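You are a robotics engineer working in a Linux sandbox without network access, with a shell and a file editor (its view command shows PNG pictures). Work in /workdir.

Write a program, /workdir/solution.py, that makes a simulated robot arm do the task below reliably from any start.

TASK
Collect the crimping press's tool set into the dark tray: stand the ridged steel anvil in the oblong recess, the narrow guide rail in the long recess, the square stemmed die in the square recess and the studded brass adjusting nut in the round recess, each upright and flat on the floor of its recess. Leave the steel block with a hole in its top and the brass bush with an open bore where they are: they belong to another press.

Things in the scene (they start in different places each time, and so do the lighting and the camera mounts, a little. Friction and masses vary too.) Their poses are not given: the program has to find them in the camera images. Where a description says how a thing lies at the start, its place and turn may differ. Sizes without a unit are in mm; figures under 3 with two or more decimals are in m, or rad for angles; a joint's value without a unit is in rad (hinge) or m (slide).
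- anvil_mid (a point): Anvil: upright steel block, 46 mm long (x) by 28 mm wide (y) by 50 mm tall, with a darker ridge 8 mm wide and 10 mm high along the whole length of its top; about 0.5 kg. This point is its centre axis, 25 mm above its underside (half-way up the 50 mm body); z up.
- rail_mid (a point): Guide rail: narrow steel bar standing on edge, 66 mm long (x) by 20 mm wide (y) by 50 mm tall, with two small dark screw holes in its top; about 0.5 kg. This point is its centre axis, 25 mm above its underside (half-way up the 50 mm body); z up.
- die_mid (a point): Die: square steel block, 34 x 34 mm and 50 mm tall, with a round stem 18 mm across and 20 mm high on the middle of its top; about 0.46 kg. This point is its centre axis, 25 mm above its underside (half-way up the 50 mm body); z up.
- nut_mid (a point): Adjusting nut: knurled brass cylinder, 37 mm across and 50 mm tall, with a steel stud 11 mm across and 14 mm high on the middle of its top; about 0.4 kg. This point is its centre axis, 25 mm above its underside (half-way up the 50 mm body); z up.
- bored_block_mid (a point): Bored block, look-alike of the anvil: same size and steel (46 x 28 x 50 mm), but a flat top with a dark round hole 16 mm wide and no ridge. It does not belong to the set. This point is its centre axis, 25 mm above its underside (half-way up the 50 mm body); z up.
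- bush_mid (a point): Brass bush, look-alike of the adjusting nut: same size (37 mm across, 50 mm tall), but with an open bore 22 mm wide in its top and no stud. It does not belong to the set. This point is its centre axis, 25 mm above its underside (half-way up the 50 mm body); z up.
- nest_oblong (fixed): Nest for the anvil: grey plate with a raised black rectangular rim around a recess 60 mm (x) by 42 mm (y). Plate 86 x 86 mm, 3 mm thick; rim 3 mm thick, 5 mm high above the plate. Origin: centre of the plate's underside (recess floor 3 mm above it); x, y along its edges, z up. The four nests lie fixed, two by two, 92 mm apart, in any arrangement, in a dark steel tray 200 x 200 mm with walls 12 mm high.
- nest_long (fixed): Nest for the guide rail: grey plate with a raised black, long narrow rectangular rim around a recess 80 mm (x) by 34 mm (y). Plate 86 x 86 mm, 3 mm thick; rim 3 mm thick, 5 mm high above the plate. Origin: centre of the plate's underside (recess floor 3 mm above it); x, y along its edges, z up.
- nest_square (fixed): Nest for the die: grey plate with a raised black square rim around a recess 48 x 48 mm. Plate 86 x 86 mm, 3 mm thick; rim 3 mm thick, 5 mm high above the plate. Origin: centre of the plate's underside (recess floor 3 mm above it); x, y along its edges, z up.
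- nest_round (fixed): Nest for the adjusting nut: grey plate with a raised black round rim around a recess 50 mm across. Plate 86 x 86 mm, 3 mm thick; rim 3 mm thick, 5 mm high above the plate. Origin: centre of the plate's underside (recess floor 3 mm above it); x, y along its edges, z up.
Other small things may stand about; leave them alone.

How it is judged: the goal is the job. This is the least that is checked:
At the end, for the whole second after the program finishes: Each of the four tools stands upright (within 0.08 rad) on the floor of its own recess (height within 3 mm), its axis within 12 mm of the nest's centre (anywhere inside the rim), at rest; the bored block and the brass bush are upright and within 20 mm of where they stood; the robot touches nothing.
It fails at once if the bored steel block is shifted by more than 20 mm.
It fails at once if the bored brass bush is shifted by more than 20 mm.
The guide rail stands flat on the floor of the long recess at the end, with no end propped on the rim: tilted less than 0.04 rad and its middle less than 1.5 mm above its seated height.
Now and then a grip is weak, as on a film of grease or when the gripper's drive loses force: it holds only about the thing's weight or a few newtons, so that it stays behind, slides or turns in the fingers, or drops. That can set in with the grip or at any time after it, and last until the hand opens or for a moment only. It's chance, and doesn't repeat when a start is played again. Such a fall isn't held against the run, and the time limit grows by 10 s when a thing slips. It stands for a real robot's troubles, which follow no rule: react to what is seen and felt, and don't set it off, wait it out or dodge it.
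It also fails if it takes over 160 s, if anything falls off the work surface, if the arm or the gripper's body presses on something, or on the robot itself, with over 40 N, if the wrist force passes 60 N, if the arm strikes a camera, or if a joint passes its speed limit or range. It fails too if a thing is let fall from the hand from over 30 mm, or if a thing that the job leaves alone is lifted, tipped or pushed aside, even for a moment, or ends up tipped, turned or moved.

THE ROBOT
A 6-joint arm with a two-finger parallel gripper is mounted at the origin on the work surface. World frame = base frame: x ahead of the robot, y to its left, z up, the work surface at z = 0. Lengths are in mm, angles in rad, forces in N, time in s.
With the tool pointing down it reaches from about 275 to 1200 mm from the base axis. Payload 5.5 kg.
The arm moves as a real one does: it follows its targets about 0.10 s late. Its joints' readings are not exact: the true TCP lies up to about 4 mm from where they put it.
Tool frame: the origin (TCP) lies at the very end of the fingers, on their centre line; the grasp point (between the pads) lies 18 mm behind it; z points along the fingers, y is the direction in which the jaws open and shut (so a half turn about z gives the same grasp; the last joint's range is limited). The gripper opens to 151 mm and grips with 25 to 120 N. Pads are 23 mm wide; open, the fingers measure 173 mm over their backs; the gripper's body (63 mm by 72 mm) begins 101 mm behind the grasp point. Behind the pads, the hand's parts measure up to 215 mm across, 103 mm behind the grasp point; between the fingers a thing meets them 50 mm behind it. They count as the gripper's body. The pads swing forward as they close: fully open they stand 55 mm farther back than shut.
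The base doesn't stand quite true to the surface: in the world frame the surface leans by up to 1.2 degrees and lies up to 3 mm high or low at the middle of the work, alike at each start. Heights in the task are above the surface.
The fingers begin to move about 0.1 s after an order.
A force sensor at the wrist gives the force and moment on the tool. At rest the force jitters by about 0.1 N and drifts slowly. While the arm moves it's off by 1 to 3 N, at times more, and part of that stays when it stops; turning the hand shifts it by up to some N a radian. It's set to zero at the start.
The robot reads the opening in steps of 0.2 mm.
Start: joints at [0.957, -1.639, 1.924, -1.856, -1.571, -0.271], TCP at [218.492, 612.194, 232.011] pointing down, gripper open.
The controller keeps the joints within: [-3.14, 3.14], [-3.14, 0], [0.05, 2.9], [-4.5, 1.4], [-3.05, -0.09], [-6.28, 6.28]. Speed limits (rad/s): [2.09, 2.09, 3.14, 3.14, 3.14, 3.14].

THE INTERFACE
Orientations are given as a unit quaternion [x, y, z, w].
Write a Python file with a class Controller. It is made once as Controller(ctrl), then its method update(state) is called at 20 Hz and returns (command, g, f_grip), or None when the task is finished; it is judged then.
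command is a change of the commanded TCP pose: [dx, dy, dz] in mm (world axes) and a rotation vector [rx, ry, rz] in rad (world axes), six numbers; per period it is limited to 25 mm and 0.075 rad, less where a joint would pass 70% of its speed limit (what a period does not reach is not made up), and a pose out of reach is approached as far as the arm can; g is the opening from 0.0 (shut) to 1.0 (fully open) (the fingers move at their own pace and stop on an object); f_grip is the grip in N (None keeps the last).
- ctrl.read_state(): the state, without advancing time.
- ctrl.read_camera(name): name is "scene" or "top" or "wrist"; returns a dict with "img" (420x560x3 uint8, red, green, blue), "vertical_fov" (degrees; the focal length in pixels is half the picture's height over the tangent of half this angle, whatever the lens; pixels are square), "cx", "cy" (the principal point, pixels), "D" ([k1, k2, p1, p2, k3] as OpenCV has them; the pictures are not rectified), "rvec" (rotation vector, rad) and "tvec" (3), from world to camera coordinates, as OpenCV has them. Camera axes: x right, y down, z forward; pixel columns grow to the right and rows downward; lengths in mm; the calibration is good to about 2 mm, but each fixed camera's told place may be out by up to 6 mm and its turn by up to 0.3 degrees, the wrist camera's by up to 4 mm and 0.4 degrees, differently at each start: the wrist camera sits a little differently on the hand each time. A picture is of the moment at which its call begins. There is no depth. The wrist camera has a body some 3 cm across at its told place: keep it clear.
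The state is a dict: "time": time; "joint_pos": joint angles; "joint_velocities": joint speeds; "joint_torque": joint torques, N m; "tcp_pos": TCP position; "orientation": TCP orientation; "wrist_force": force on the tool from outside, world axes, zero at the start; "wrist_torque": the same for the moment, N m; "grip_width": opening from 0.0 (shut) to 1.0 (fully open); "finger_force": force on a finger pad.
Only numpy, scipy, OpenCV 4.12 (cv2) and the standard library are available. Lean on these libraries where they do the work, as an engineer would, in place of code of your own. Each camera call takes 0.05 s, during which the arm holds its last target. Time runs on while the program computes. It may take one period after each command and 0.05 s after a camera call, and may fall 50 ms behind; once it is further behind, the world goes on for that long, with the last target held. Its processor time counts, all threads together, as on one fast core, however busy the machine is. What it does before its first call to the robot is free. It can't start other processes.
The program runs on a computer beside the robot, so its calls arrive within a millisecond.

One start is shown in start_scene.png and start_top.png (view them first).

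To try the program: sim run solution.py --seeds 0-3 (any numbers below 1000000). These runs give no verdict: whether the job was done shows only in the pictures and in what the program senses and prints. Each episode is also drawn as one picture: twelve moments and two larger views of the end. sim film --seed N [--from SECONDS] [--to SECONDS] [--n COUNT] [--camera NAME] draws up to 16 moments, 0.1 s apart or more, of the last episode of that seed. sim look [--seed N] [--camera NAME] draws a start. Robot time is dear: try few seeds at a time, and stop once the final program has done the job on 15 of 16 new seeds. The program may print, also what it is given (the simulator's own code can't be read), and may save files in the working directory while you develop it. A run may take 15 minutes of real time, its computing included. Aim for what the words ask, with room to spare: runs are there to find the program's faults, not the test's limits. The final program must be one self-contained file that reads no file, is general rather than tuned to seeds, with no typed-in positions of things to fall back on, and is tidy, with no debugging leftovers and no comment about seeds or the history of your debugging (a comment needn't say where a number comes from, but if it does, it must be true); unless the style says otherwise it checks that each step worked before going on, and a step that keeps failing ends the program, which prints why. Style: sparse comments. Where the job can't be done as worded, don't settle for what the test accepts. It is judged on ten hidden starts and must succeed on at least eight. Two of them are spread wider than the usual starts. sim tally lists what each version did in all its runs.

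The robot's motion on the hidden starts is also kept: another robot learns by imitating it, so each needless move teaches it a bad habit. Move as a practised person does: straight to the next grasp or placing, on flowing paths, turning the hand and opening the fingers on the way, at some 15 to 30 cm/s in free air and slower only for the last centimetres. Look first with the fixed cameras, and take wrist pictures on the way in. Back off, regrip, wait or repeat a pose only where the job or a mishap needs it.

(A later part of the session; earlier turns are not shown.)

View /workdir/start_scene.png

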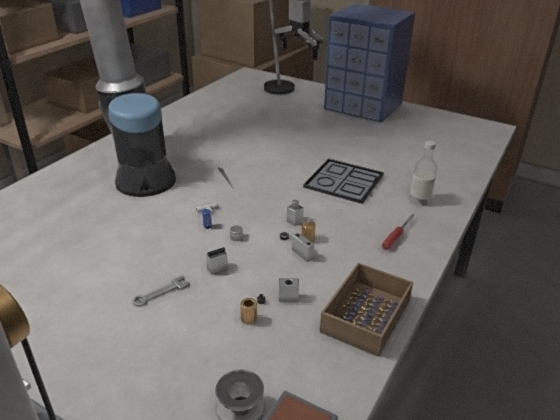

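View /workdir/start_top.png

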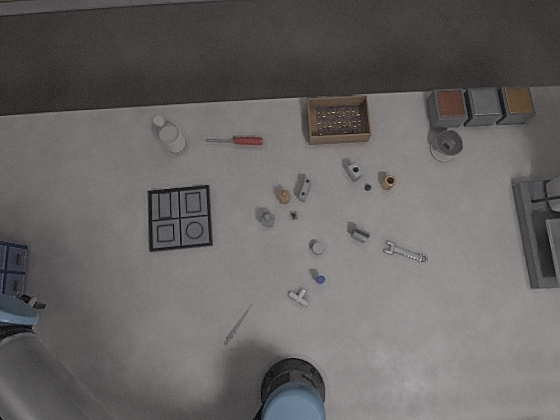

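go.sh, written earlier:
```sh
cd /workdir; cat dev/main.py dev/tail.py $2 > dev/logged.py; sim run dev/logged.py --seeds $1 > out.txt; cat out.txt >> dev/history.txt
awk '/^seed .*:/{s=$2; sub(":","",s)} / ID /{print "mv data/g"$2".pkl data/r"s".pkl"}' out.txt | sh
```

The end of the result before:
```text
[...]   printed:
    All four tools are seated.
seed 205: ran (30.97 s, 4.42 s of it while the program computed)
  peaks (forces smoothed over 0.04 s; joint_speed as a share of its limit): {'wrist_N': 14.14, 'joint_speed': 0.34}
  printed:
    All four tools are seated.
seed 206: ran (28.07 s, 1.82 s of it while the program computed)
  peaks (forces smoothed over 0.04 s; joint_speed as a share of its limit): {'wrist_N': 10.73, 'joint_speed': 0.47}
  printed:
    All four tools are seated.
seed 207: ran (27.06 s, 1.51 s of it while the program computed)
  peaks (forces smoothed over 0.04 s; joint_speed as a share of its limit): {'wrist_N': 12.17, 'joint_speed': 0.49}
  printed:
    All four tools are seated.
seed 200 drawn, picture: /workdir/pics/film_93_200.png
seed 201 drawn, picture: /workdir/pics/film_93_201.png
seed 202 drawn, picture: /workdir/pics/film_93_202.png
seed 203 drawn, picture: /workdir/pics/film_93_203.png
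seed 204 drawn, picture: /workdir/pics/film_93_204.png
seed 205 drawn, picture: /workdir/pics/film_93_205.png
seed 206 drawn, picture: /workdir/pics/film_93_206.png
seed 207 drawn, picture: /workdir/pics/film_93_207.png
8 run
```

```bash
cd /workdir && sim film --help; sim film --seed 200 --n 2 --camera top; sim film --seed 203 --from 15.8 --to 21 --n 12 --camera wrist; python3 - <<'E'
import cv2,numpy as np
ims=[cv2.imread(f'pics/film_93_{s}.png')[675:] for s in range(200,208)]
cv2.imwrite('pics/w.png',np.vstack(ims[:4]));cv2.imwrite('pics/z.png',np.vstack(ims[4:]))
E
```

View /workdir/pics/w.png

```text
usage: sim film [-h] [--seed SEED] [--from START] [--to STOP] [--n N]
                [--camera CAMERA]

options:
  -h, --help       show this help message and exit
  --seed SEED
  --from START
  --to STOP
  --n N
  --camera CAMERA
picture: /workdir/pics/part_0_200.png
picture: /workdir/pics/part_1_203.png
```

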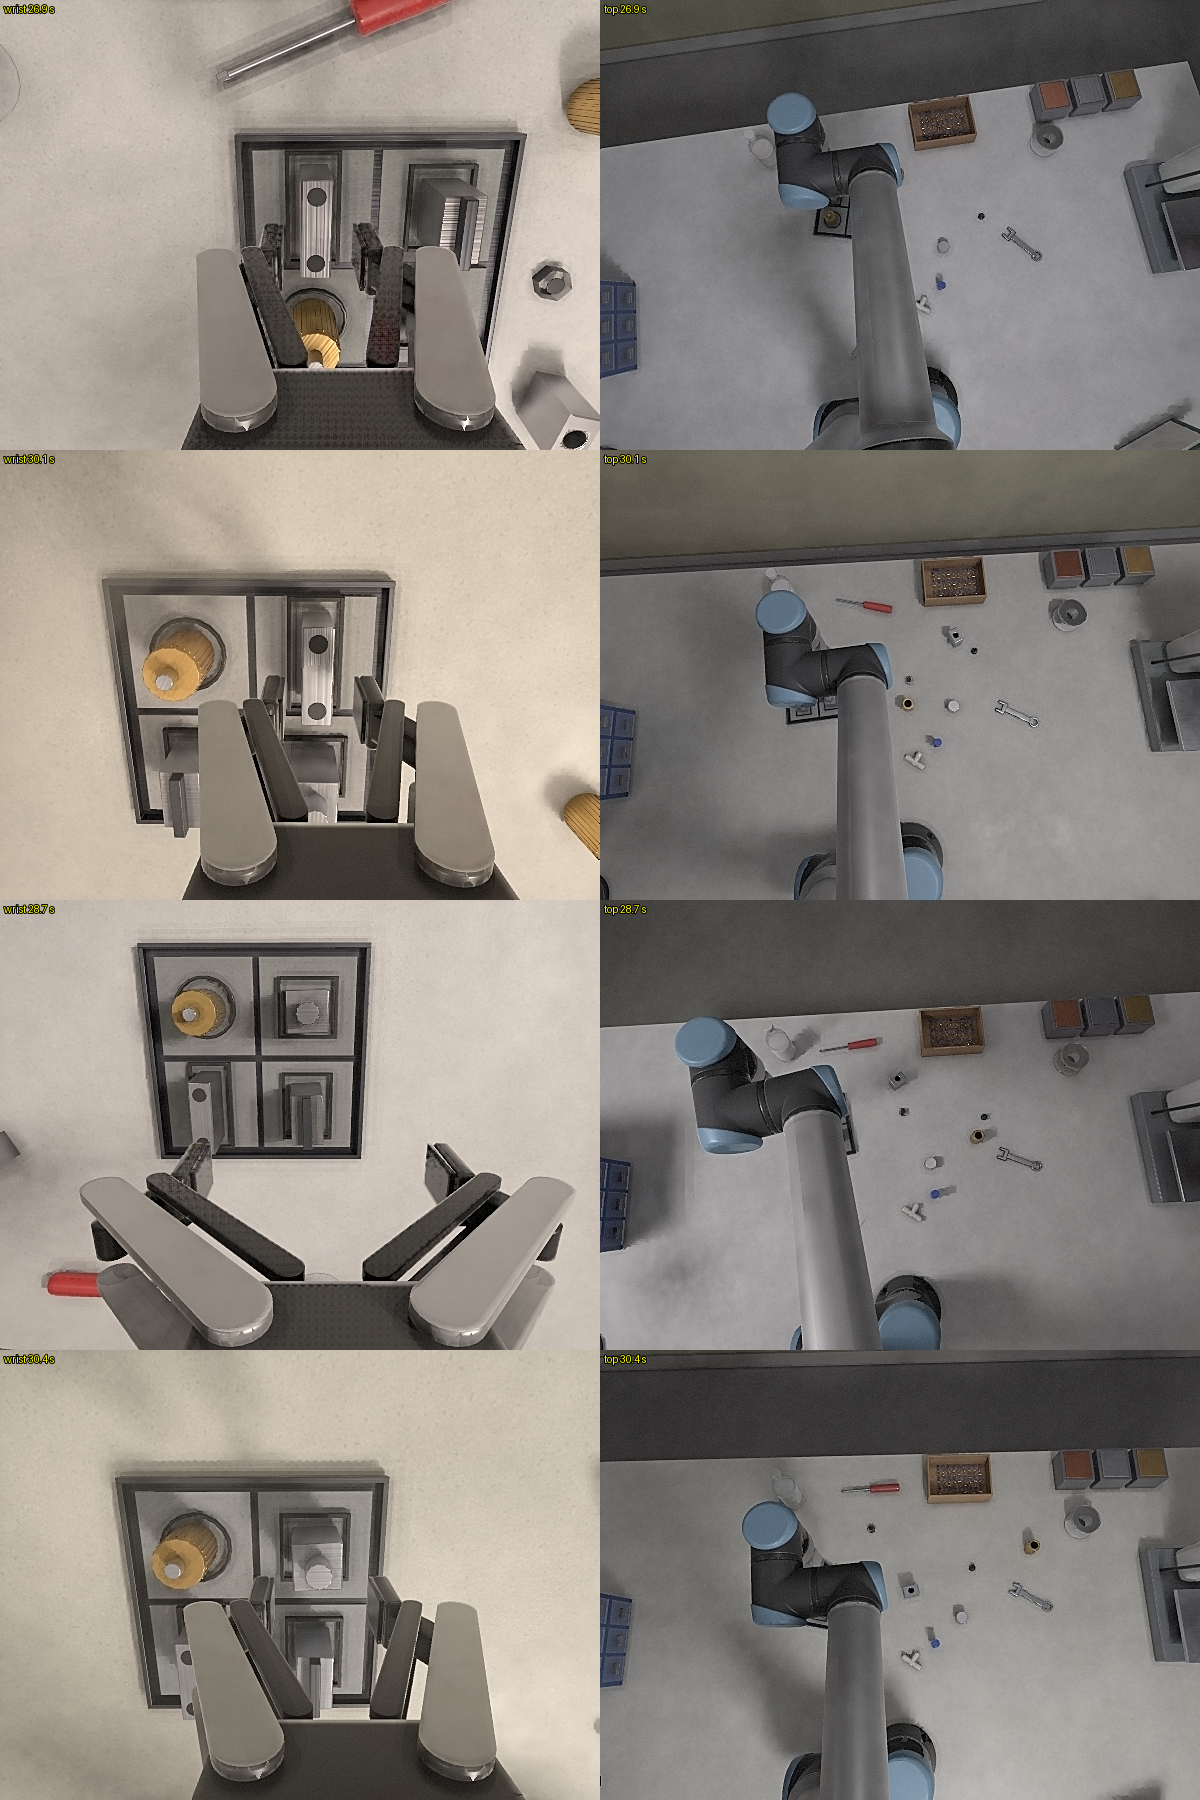

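```bash
cd /workdir && sh dev/go.sh 202 >/dev/null 2>&1; grep -vE "ID|drawn" out.txt | sed 's/np.float64//g;s/array//g;s/(forces.*limit)//' | cut -c1-190; cat dev/tail.py
```

View /workdir/pics/z.png

View /workdir/pics/part_1_203.png

```text
seed 202: ran (27.7 s, 2.0 s of it while the program computed)
  peaks : {'wrist_N': 9.75, 'joint_speed': 0.42}
  printed:
    2.29 plan nut 2.52 37 57 [  0.     0.   -10.19] 64.85
    4.50 sight nut 0.62 0.77 76.68 [3.86 2.57 0.  ] 0.00
    5.50 closed 34.86 27.53 [0.22 0.59 2.46]
    5.65 held 0.75 [-0.5 -0.5  0. ]
    6.45 tray 0.46 0.70 4.32 [-3.  -2.5  0. ] -4.00
    7.00 landed 0.11 0.00
    7.45 tray 0.44 0.77 0.00 [-2. -1.  0.] 0.00
    7.45 seated 0.75 [2.02 0.66 0.  ] [0. 0. 0.]
    7.60 plan die 1.73 34 54 [ 0.    0.   -9.84] 39.50
    8.80 sight die 0.57 0.91 34.29 [-2.5  -2.12  0.  ] 0.02
    9.75 closed 33.38 29.01 [-0.32 -0.33  2.6 ]
    9.90 held 0.59 [0. 0. 0.]
    11.10 tray 0.41 0.49 4.34 [ 1.67 -0.83  0.  ] -4.00
    11.65 tray 0.45 0.67 4.20 [-0.5   0.25  0.  ] -4.00
    12.25 landed -0.16 0.06
    12.70 tray 0.40 0.47 0.00 [-1.  1.  0.] -4.00
    12.70 seated 0.64 [ 0.55 -1.09  0.  ] [0.   0.   0.03]
    12.80 plan anvil 2.78 28 48 [ 0.    0.   -9.25] 30.64
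    14.85 sight anvil 0.64 0.86 32.79 [-1.75 -3.    0.  ] 0.03
    15.75 closed 27.26 28.97 [-0.44 -0.33  1.63]
    15.90 held 0.66 [0.5 0.  0. ]
    17.45 tray 0.34 0.54 4.70 [ 2.5  -0.75  0.  ] 4.00
    18.00 tray 0.43 0.71 4.61 [1.   0.75 0.  ] 4.00
    18.55 landed -0.04 -0.02
    19.00 tray 0.36 0.76 0.00 [0.5 0.5 0. ] 0.00
    19.00 seated 0.69 [1.86 0.65 0.  ] [0.   0.   0.02]
    19.05 plan rail 3.41 20 40 [ 0.    0.   -8.63] 69.00
    21.50 sight rail 0.80 0.80 37.71 [-2.75 -2.75  0.  ] 0.03
    22.50 closed 19.02 29.25 [-0.06 -0.    3.5 ]
    22.65 held 0.71 [-0.5  0.  -0. ]
    24.50 tray 0.30 0.38 4.57 [ 2. -1.  0.] 0.00
    25.05 tray 0.33 0.68 4.46 [ 1.25 -0.5   0.  ] 0.00
    25.55 landed 0.38 -0.04
    26.00 tray 0.33 0.70 0.00 [ 0.5 -0.5  0. ] 0.00
    26.00 seated 0.77 [-1.17  0.59  0.  ] [0. 0. 0.]
    All four tools are seated.
1 run

import pickle as _pk
np.set_printoptions(precision=2,suppress=True,linewidth=200)
class _Rec:
    def __init__(s,c): s.c=c; s.fr=[]
    def read_state(s): return s.c.read_state()
    def read_camera(s,n):
        st=s.c.read_state(); r=s.c.read_camera(n); s.fr.append((n,r,st)); return r
_Base=Controller
class Controller(_Base):
    def __init__(s,c):
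        s.log=[]; s.notes=[]; super().__init__(_Rec(c))
    def note(s,*a):
        print('%.2f'%s.arm.time,*[('%.2f'%x if isinstance(x,(float,np.floating)) else x) for x in a])
        if a[0]=='search': s.dump()
    def dump(s):
        k="%d"%abs(s.ctrl.fr[0][1]['tvec'][0]*1e4)
        if not hasattr(s,'told'): s.told=1; print('ID',k)
        _pk.dump(dict(fr=s.ctrl.fr,log=s.log),open(f'/workdir/data/g{k}.pkl','wb'))
    def update(s,st):
        try: r=super().update(st)
        except Exception:
            import traceback; print(traceback.format_exc()); r=None
        s.log.append((st,s.arm.sent.pos,s.arm.opening))
        if r is None:
            s.dump()
        return r
```

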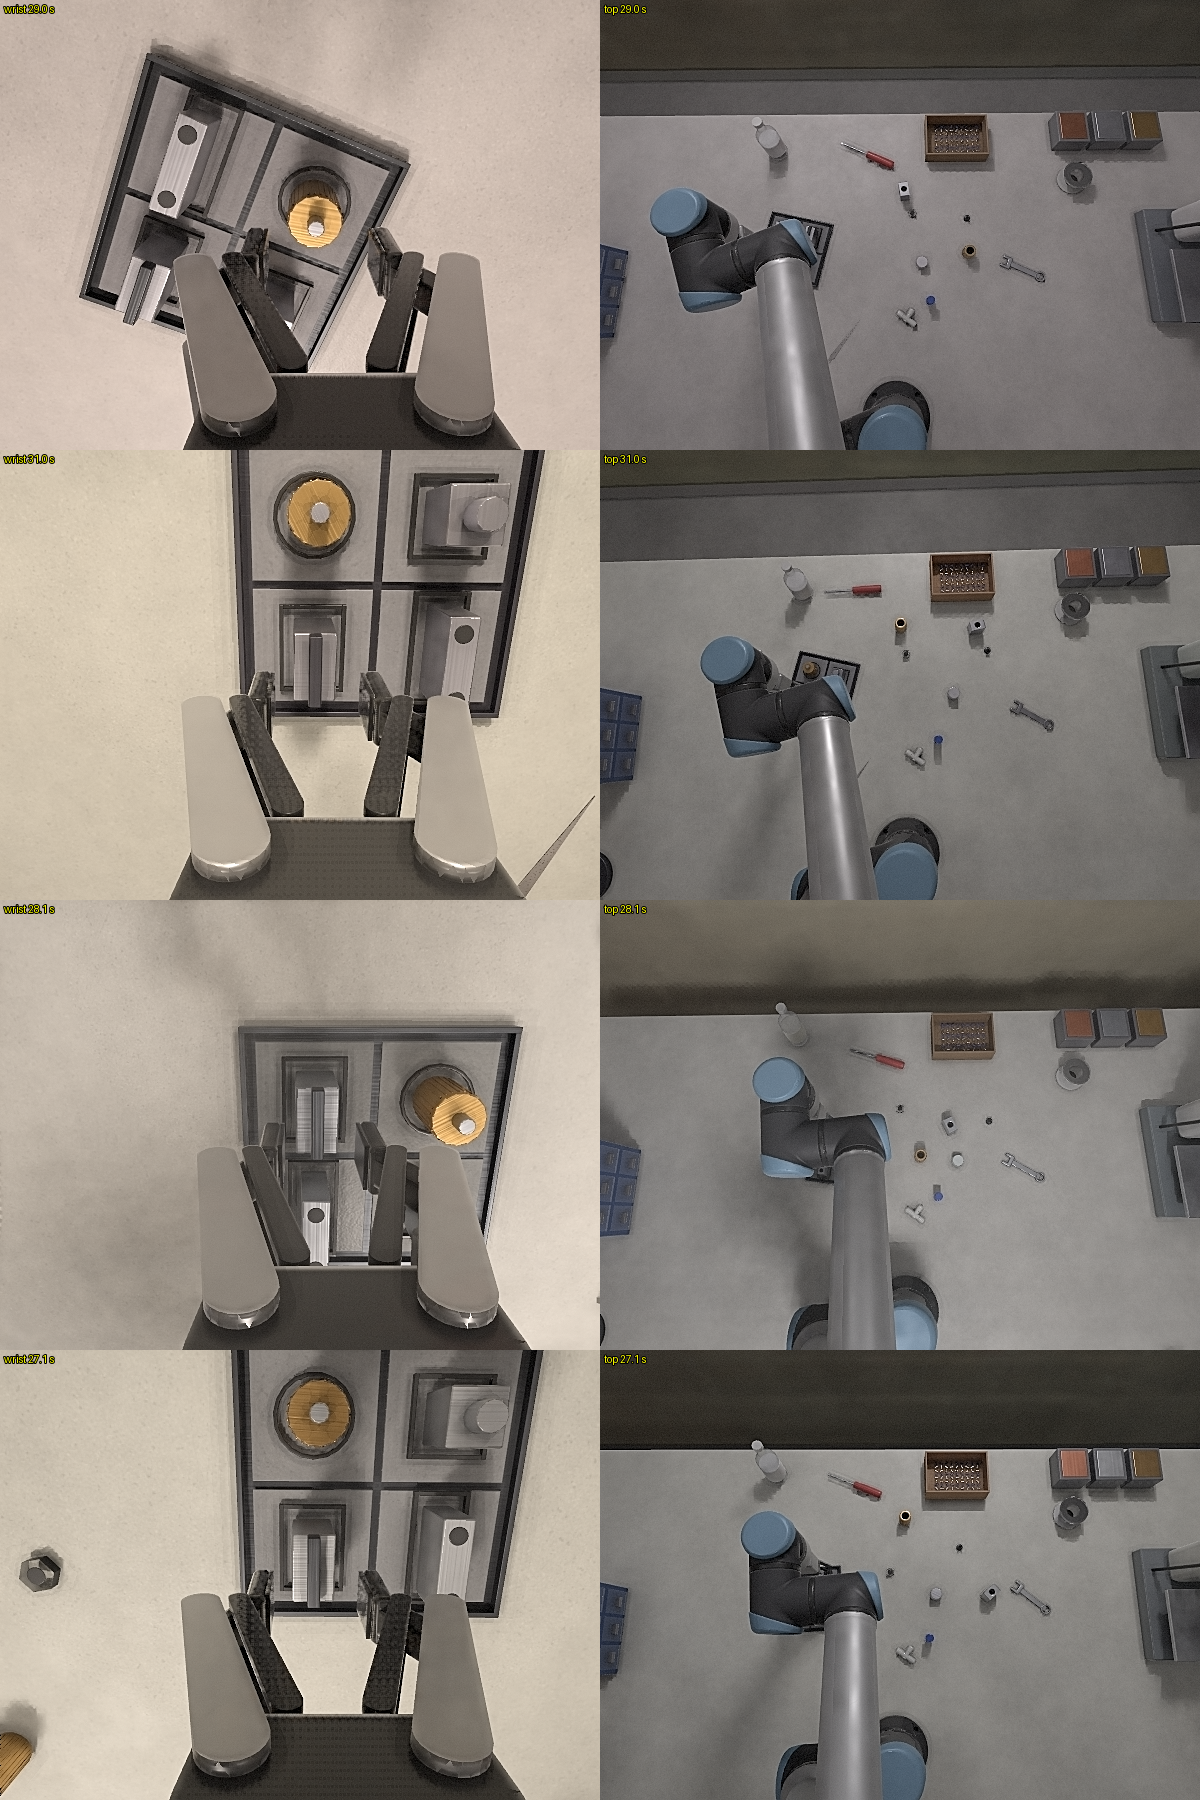

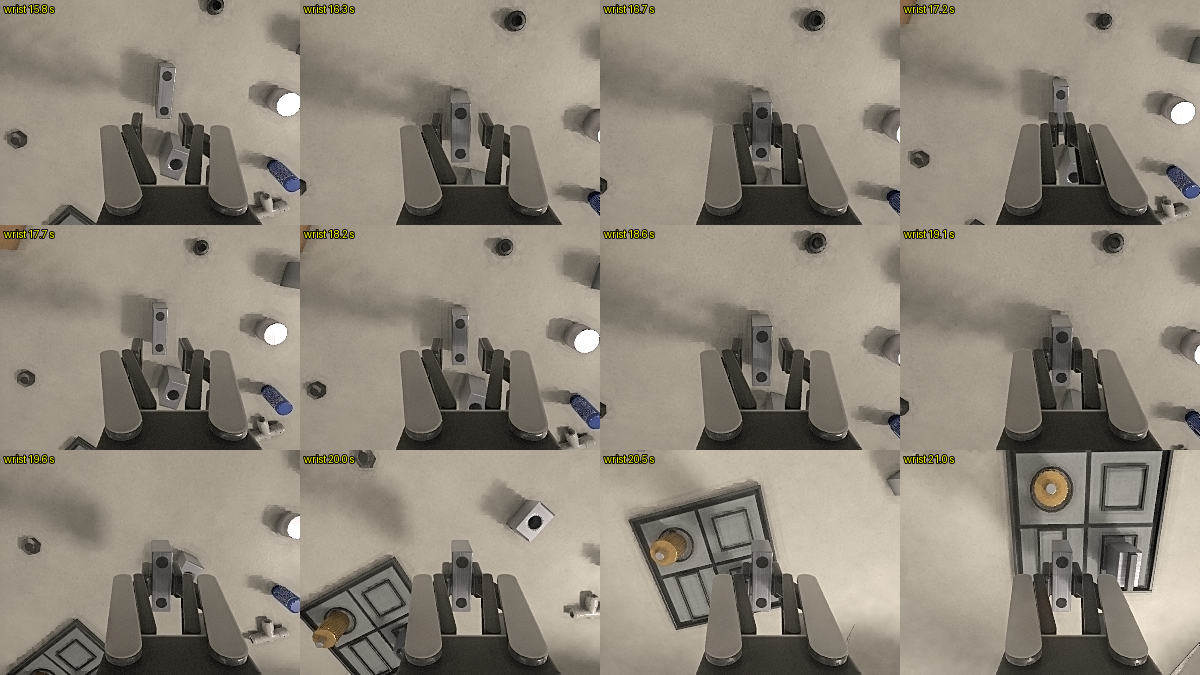

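```bash
cd /workdir && sim run solution.py --seeds 208-215 | tee final2.txt | sed 's/(forces.*limit)//'; python3 - <<'E'
import cv2,numpy as np,glob
ims=[cv2.imread(glob.glob(f'pics/film_*_{s}.png')[0])[675:] for s in range(208,216)]
cv2.imwrite('pics/w.png',np.vstack(ims[:4]));cv2.imwrite('pics/z.png',np.vstack(ims[4:]))
E
```

View /workdir/pics/w.png

View /workdir/pics/z.png

```text
seed 208: ran (31.0 s, 1.85 s of it while the program computed)
  peaks : {'wrist_N': 10.95, 'joint_speed': 0.38}
  printed:
    All four tools are seated.
seed 209: ran (28.11 s, 1.61 s of it while the program computed)
  peaks : {'wrist_N': 10.82, 'joint_speed': 0.33}
  printed:
    All four tools are seated.
seed 210: ran (28.3 s, 2.7 s of it while the program computed)
  peaks : {'wrist_N': 10.95, 'joint_speed': 0.49}
  printed:
    All four tools are seated.
seed 211: ran (32.98 s, 2.93 s of it while the program computed)
  peaks : {'wrist_N': 9.4, 'joint_speed': 0.29}
  printed:
    6.5 s: the die is not sitting right in the fingers.
    6.9 s: the die stayed behind.
    All four tools are seated.
seed 212: ran (27.44 s, 1.19 s of it while the program computed)
  peaks : {'wrist_N': 12.25, 'joint_speed': 0.41}
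  printed:
    All four tools are seated.
seed 213: ran (26.0 s, 0.9 s of it while the program computed)
  peaks : {'wrist_N': 8.66, 'joint_speed': 0.38}
  printed:
    All four tools are seated.
seed 214: ran (26.13 s, 1.43 s of it while the program computed)
  peaks : {'wrist_N': 10.55, 'joint_speed': 0.53}
  printed:
    All four tools are seated.
seed 215: ran (26.25 s, 1.35 s of it while the program computed)
  peaks : {'wrist_N': 13.28, 'joint_speed': 0.4}
  printed:
    All four tools are seated.
seed 208 drawn, picture: /workdir/pics/film_102_208.png
seed 209 drawn, picture: /workdir/pics/film_102_209.png
seed 210 drawn, picture: /workdir/pics/film_102_210.png
seed 211 drawn, picture: /workdir/pics/film_102_211.png
seed 212 drawn, picture: /workdir/pics/film_102_212.png
seed 213 drawn, picture: /workdir/pics/film_102_213.png
seed 214 drawn, picture: /workdir/pics/film_102_214.png
seed 215 drawn, picture: /workdir/pics/film_102_215.png
8 run
```

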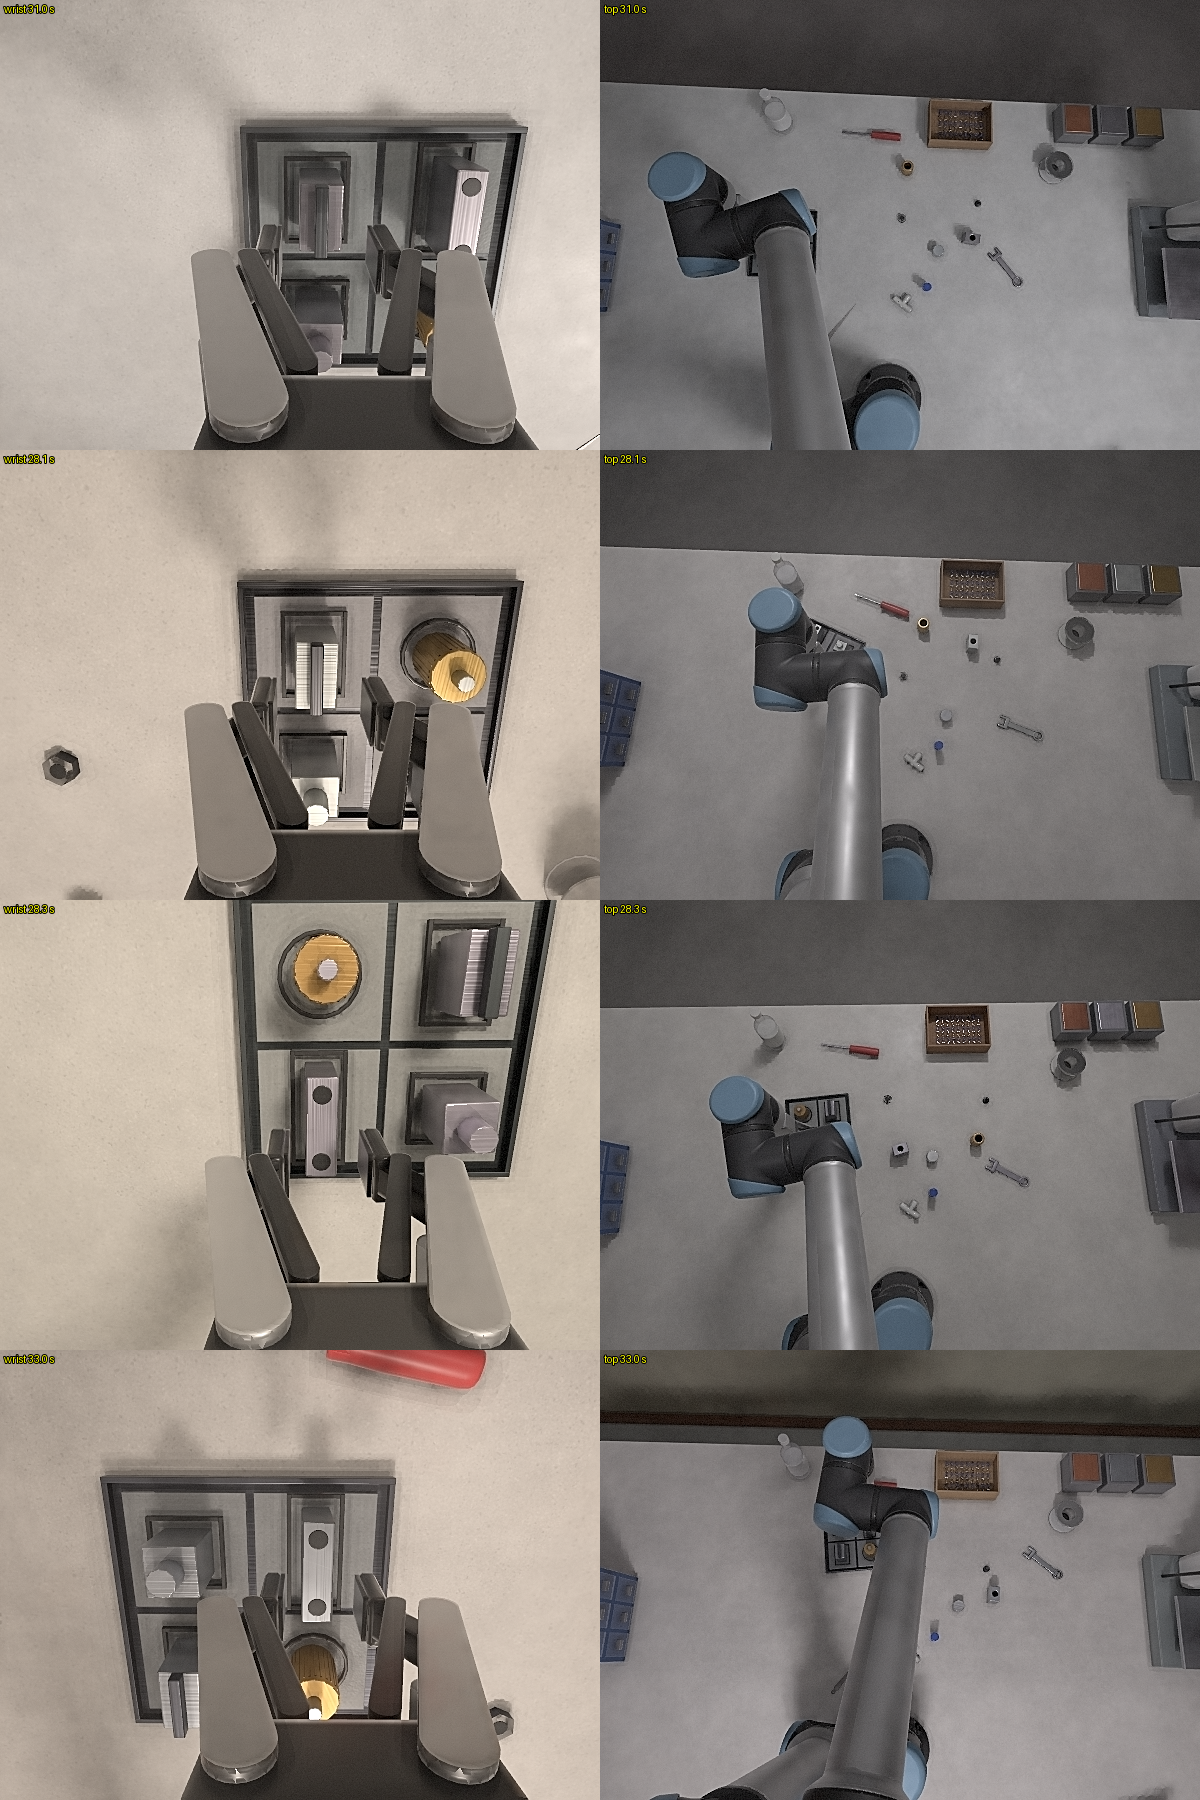

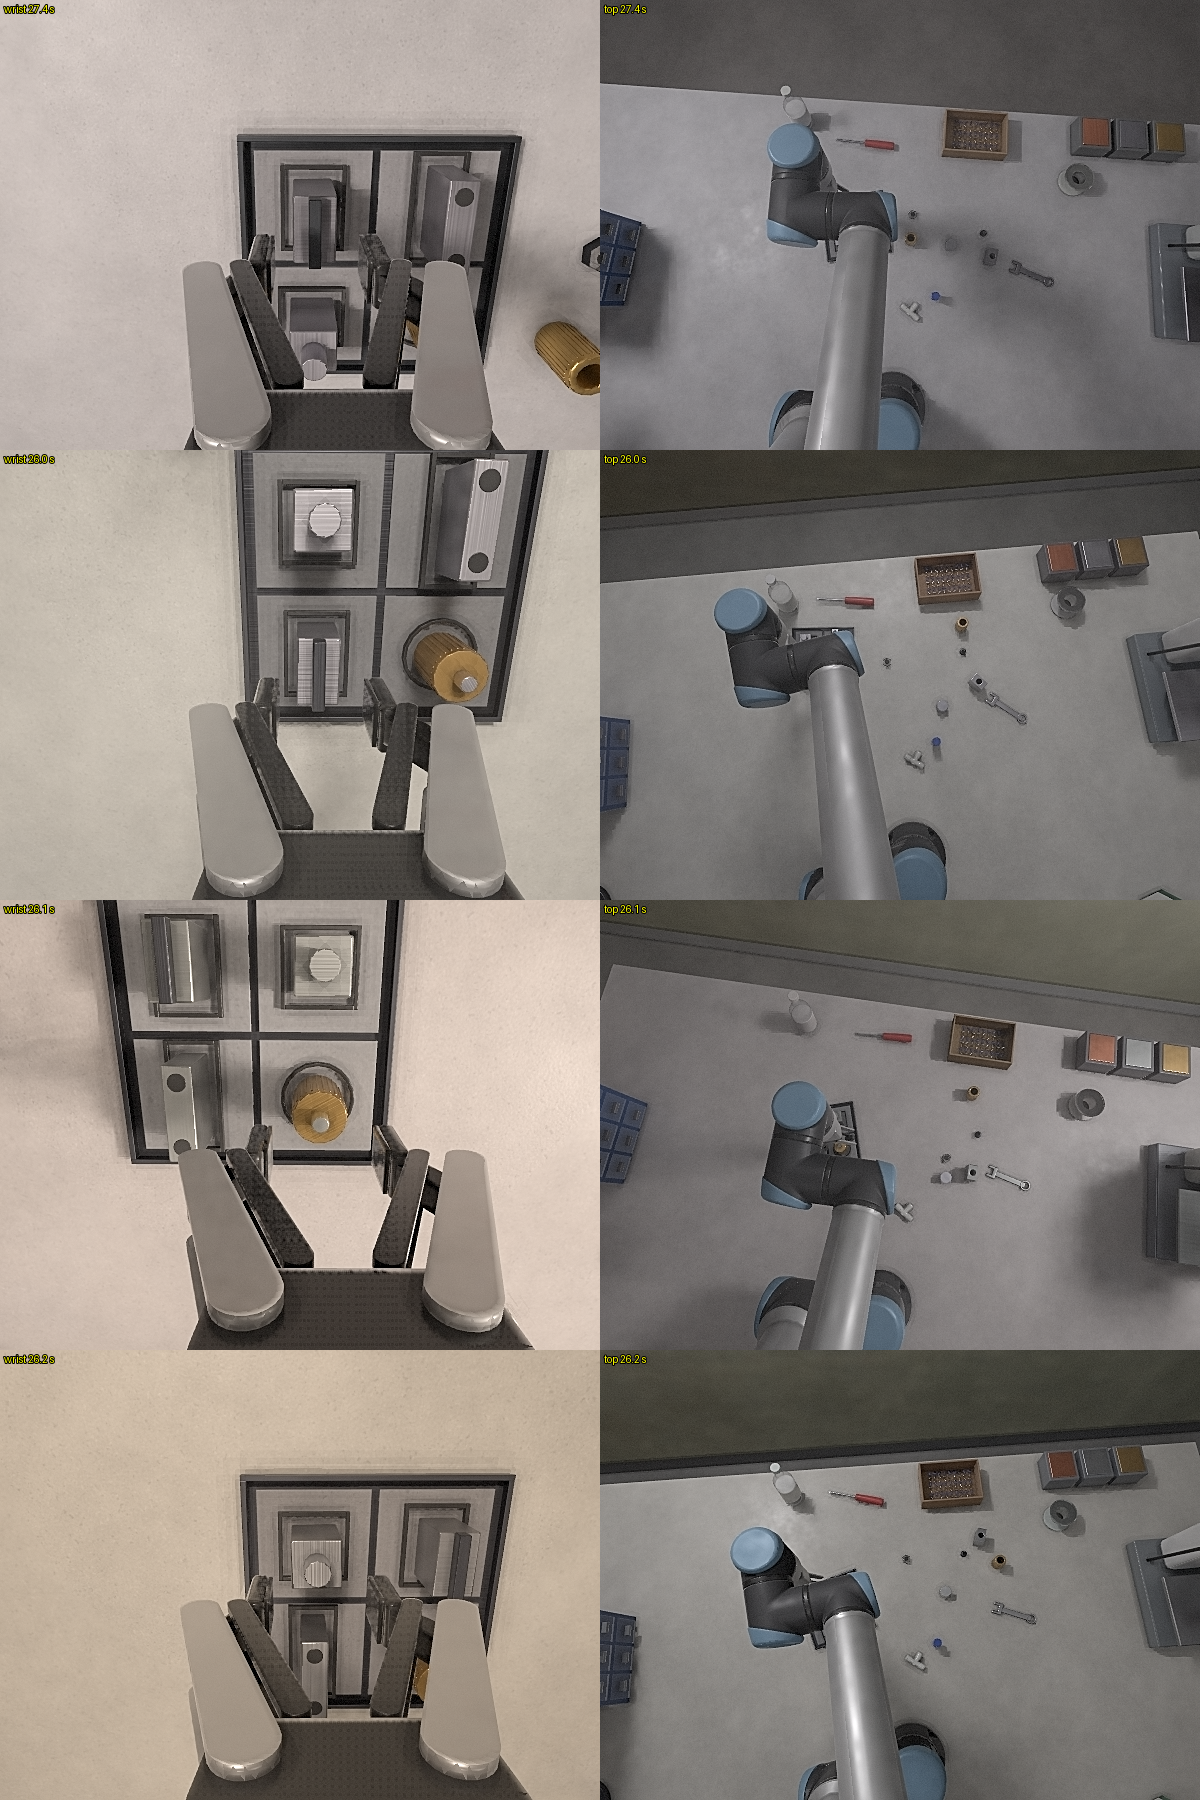

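```bash
cd /workdir && for s in $(seq 200 215); do sim film --seed $s --n 2 --camera top; done | awk '{print $2}' > parts.txt; python3 - <<'E'
import cv2,numpy as np
out=[]
for f in open('parts.txt').read().split():
    im=cv2.imread(f); h=im.shape[0]; w=h*4//3
    a,b=(cv2.cvtColor(im[:,i*w:(i+1)*w],cv2.COLOR_BGR2GRAY) for i in (0,1))
    o=np.dstack([b,b,a])[int(h*.25):int(h*.75),int(w*.4):int(w*.775)]
    o=cv2.convertScaleAbs(cv2.resize(o,(420,420),interpolation=cv2.INTER_CUBIC),alpha=1.4)
    cv2.putText(o,f[-7:-4],(5,20),0,.7,(0,255,255),2); out.append(o)
print(im.shape)
cv2.imwrite('pics/w.png',np.vstack([np.hstack(out[i:i+4]) for i in range(0,16,4)]))
E
rm parts.txt; sim tally | tail -40
```

View /workdir/pics/w.png

```text
(450, 1200, 3)
versions 1-4: 44 runs
version 5, dev/logged.py: 1 runs, on seeds 0; peak wrist force 10 N, highest fall 0 mm, largest shift of a thing to be left alone 0 mm
version 6, dev/logged.py: 4 runs, on seeds 1-4; peak wrist force 60 N, highest fall 0 mm, largest shift of a thing to be left alone 0 mm
version 7, dev/logged.py: 4 runs, on seeds 3,5-7; peak wrist force 16 N, highest fall 0 mm, largest shift of a thing to be left alone 0 mm
version 8, dev/logged.py: 3 runs, on seeds 8-10; peak wrist force 71 N, highest fall 16 mm, largest shift of a thing to be left alone 0 mm
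version 9, dev/logged.py: 2 runs, on seeds 8-9; peak wrist force 12 N, highest fall 16 mm, largest shift of a thing to be left alone 0 mm
version 10, dev/logged.py: 8 runs, on seeds 12-19; peak wrist force 11 N, highest fall 0 mm, largest shift of a thing to be left alone 0 mm
version 11, dev/logged.py: 10 runs, on seeds 20-29; peak wrist force 14 N, highest fall 0 mm, largest shift of a thing to be left alone 0 mm
version 12, dev/logged.py: 3 runs, on seeds 30-32; peak wrist force 18 N, highest fall 16 mm, largest shift of a thing to be left alone 0 mm
version 13, dev/logged.py: 4 runs, on seeds 32,112,122,126; peak wrist force 14 N, highest fall 0 mm, largest shift of a thing to be left alone 0 mm
version 14, dev/logged.py: 2 runs, on seeds 30-31; peak wrist force 14 N, highest fall 18 mm, largest shift of a thing to be left alone 0 mm
version 15, solution.py as it stands: 16 runs, on seeds 200-215; peak wrist force 14 N, highest fall 0 mm, largest shift of a thing to be left alone 0 mm
version 16, dev/logged.py: 1 runs, on seeds 202; peak wrist force 10 N, highest fall 0 mm, largest shift of a thing to be left alone 0 mm
```

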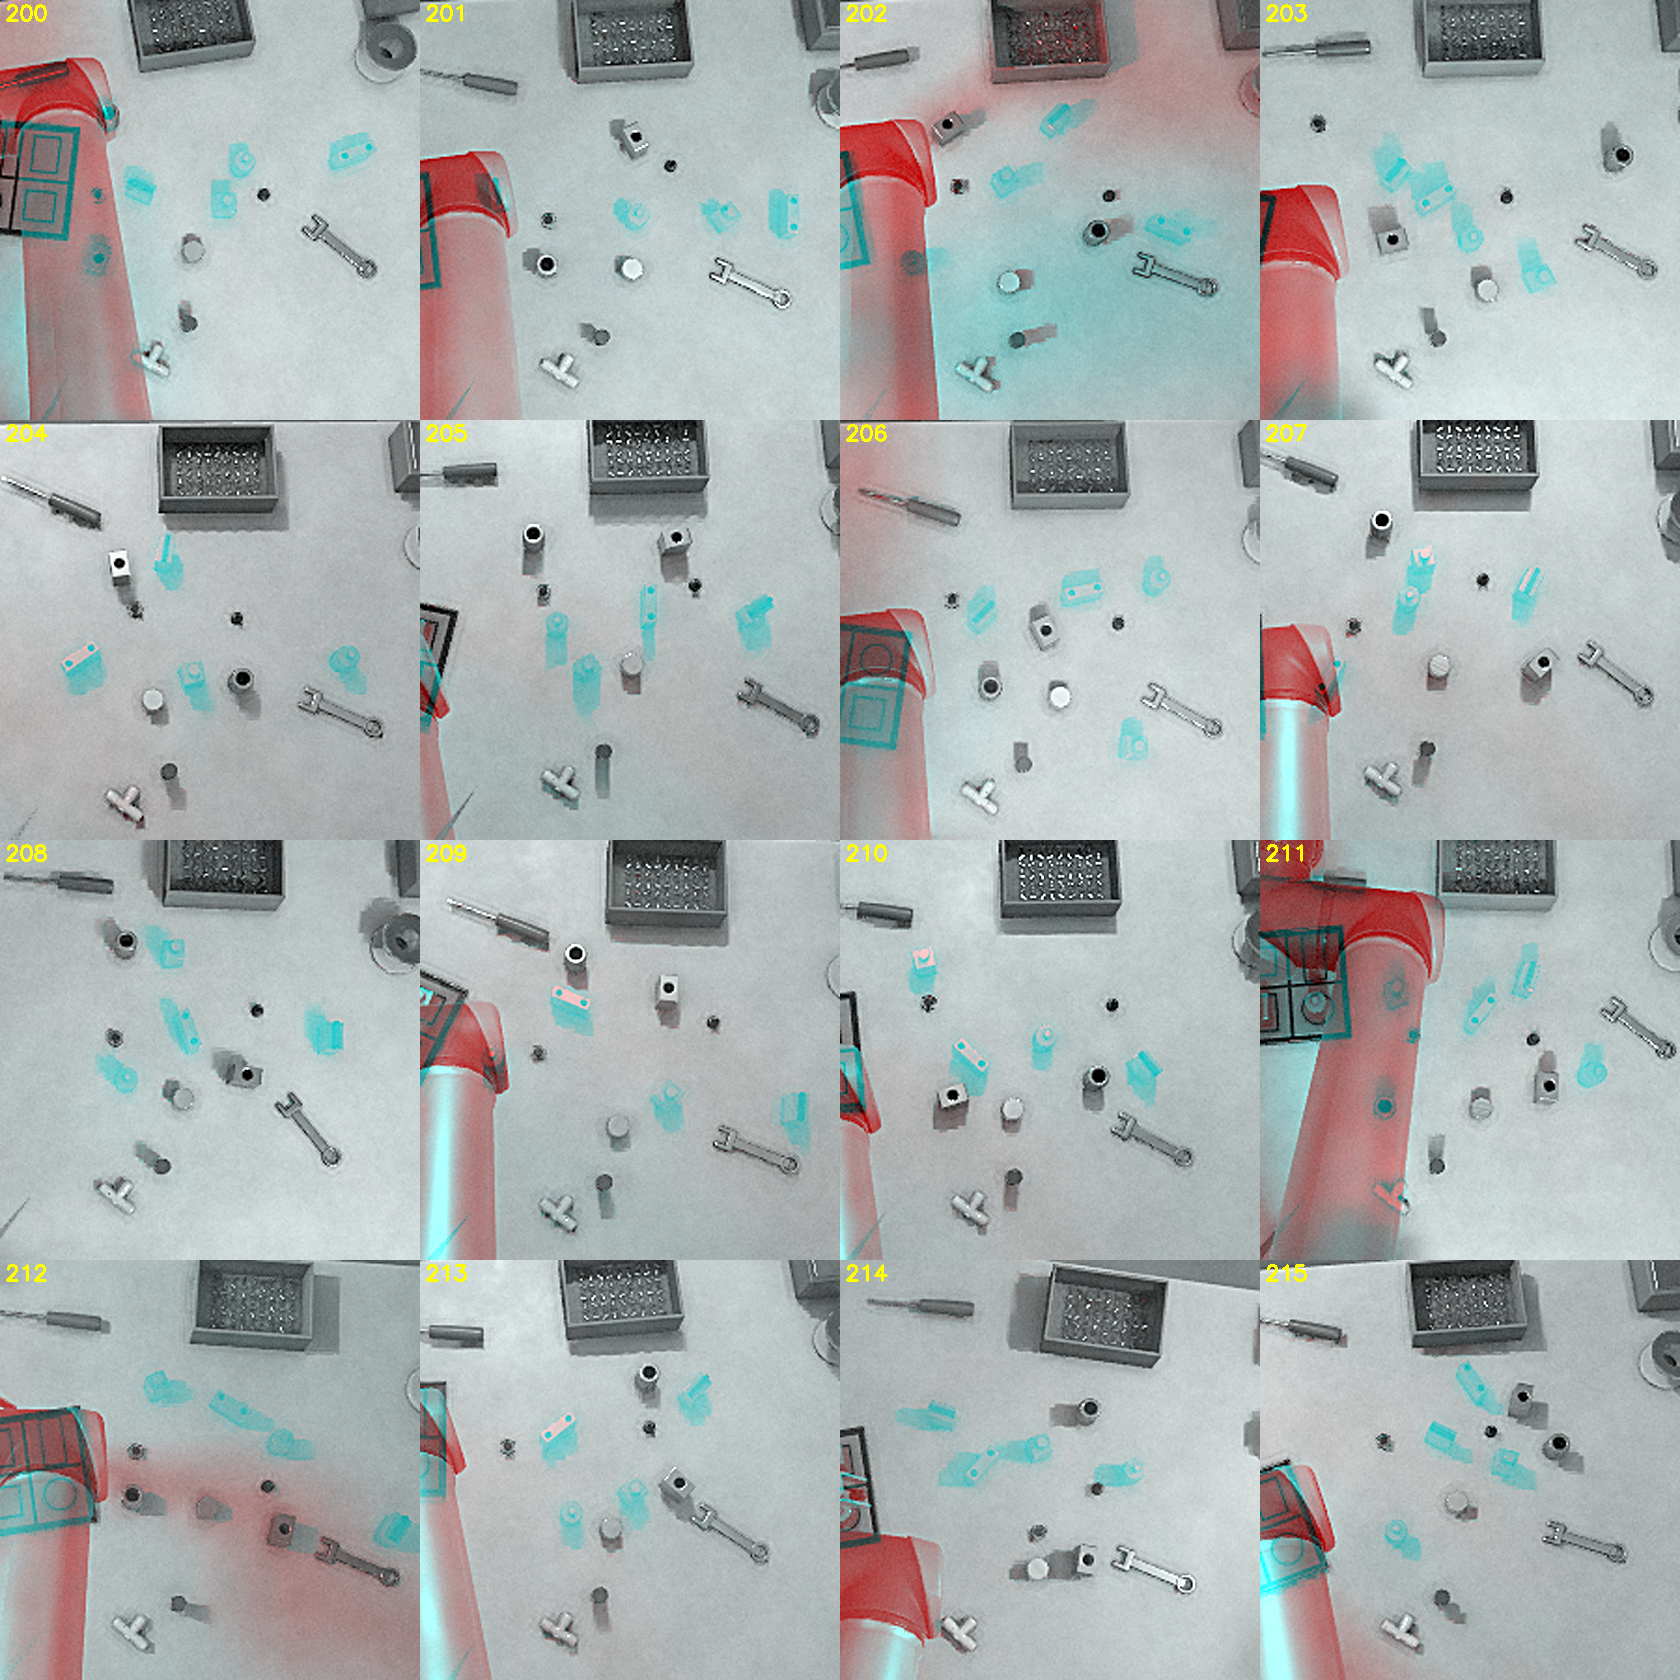

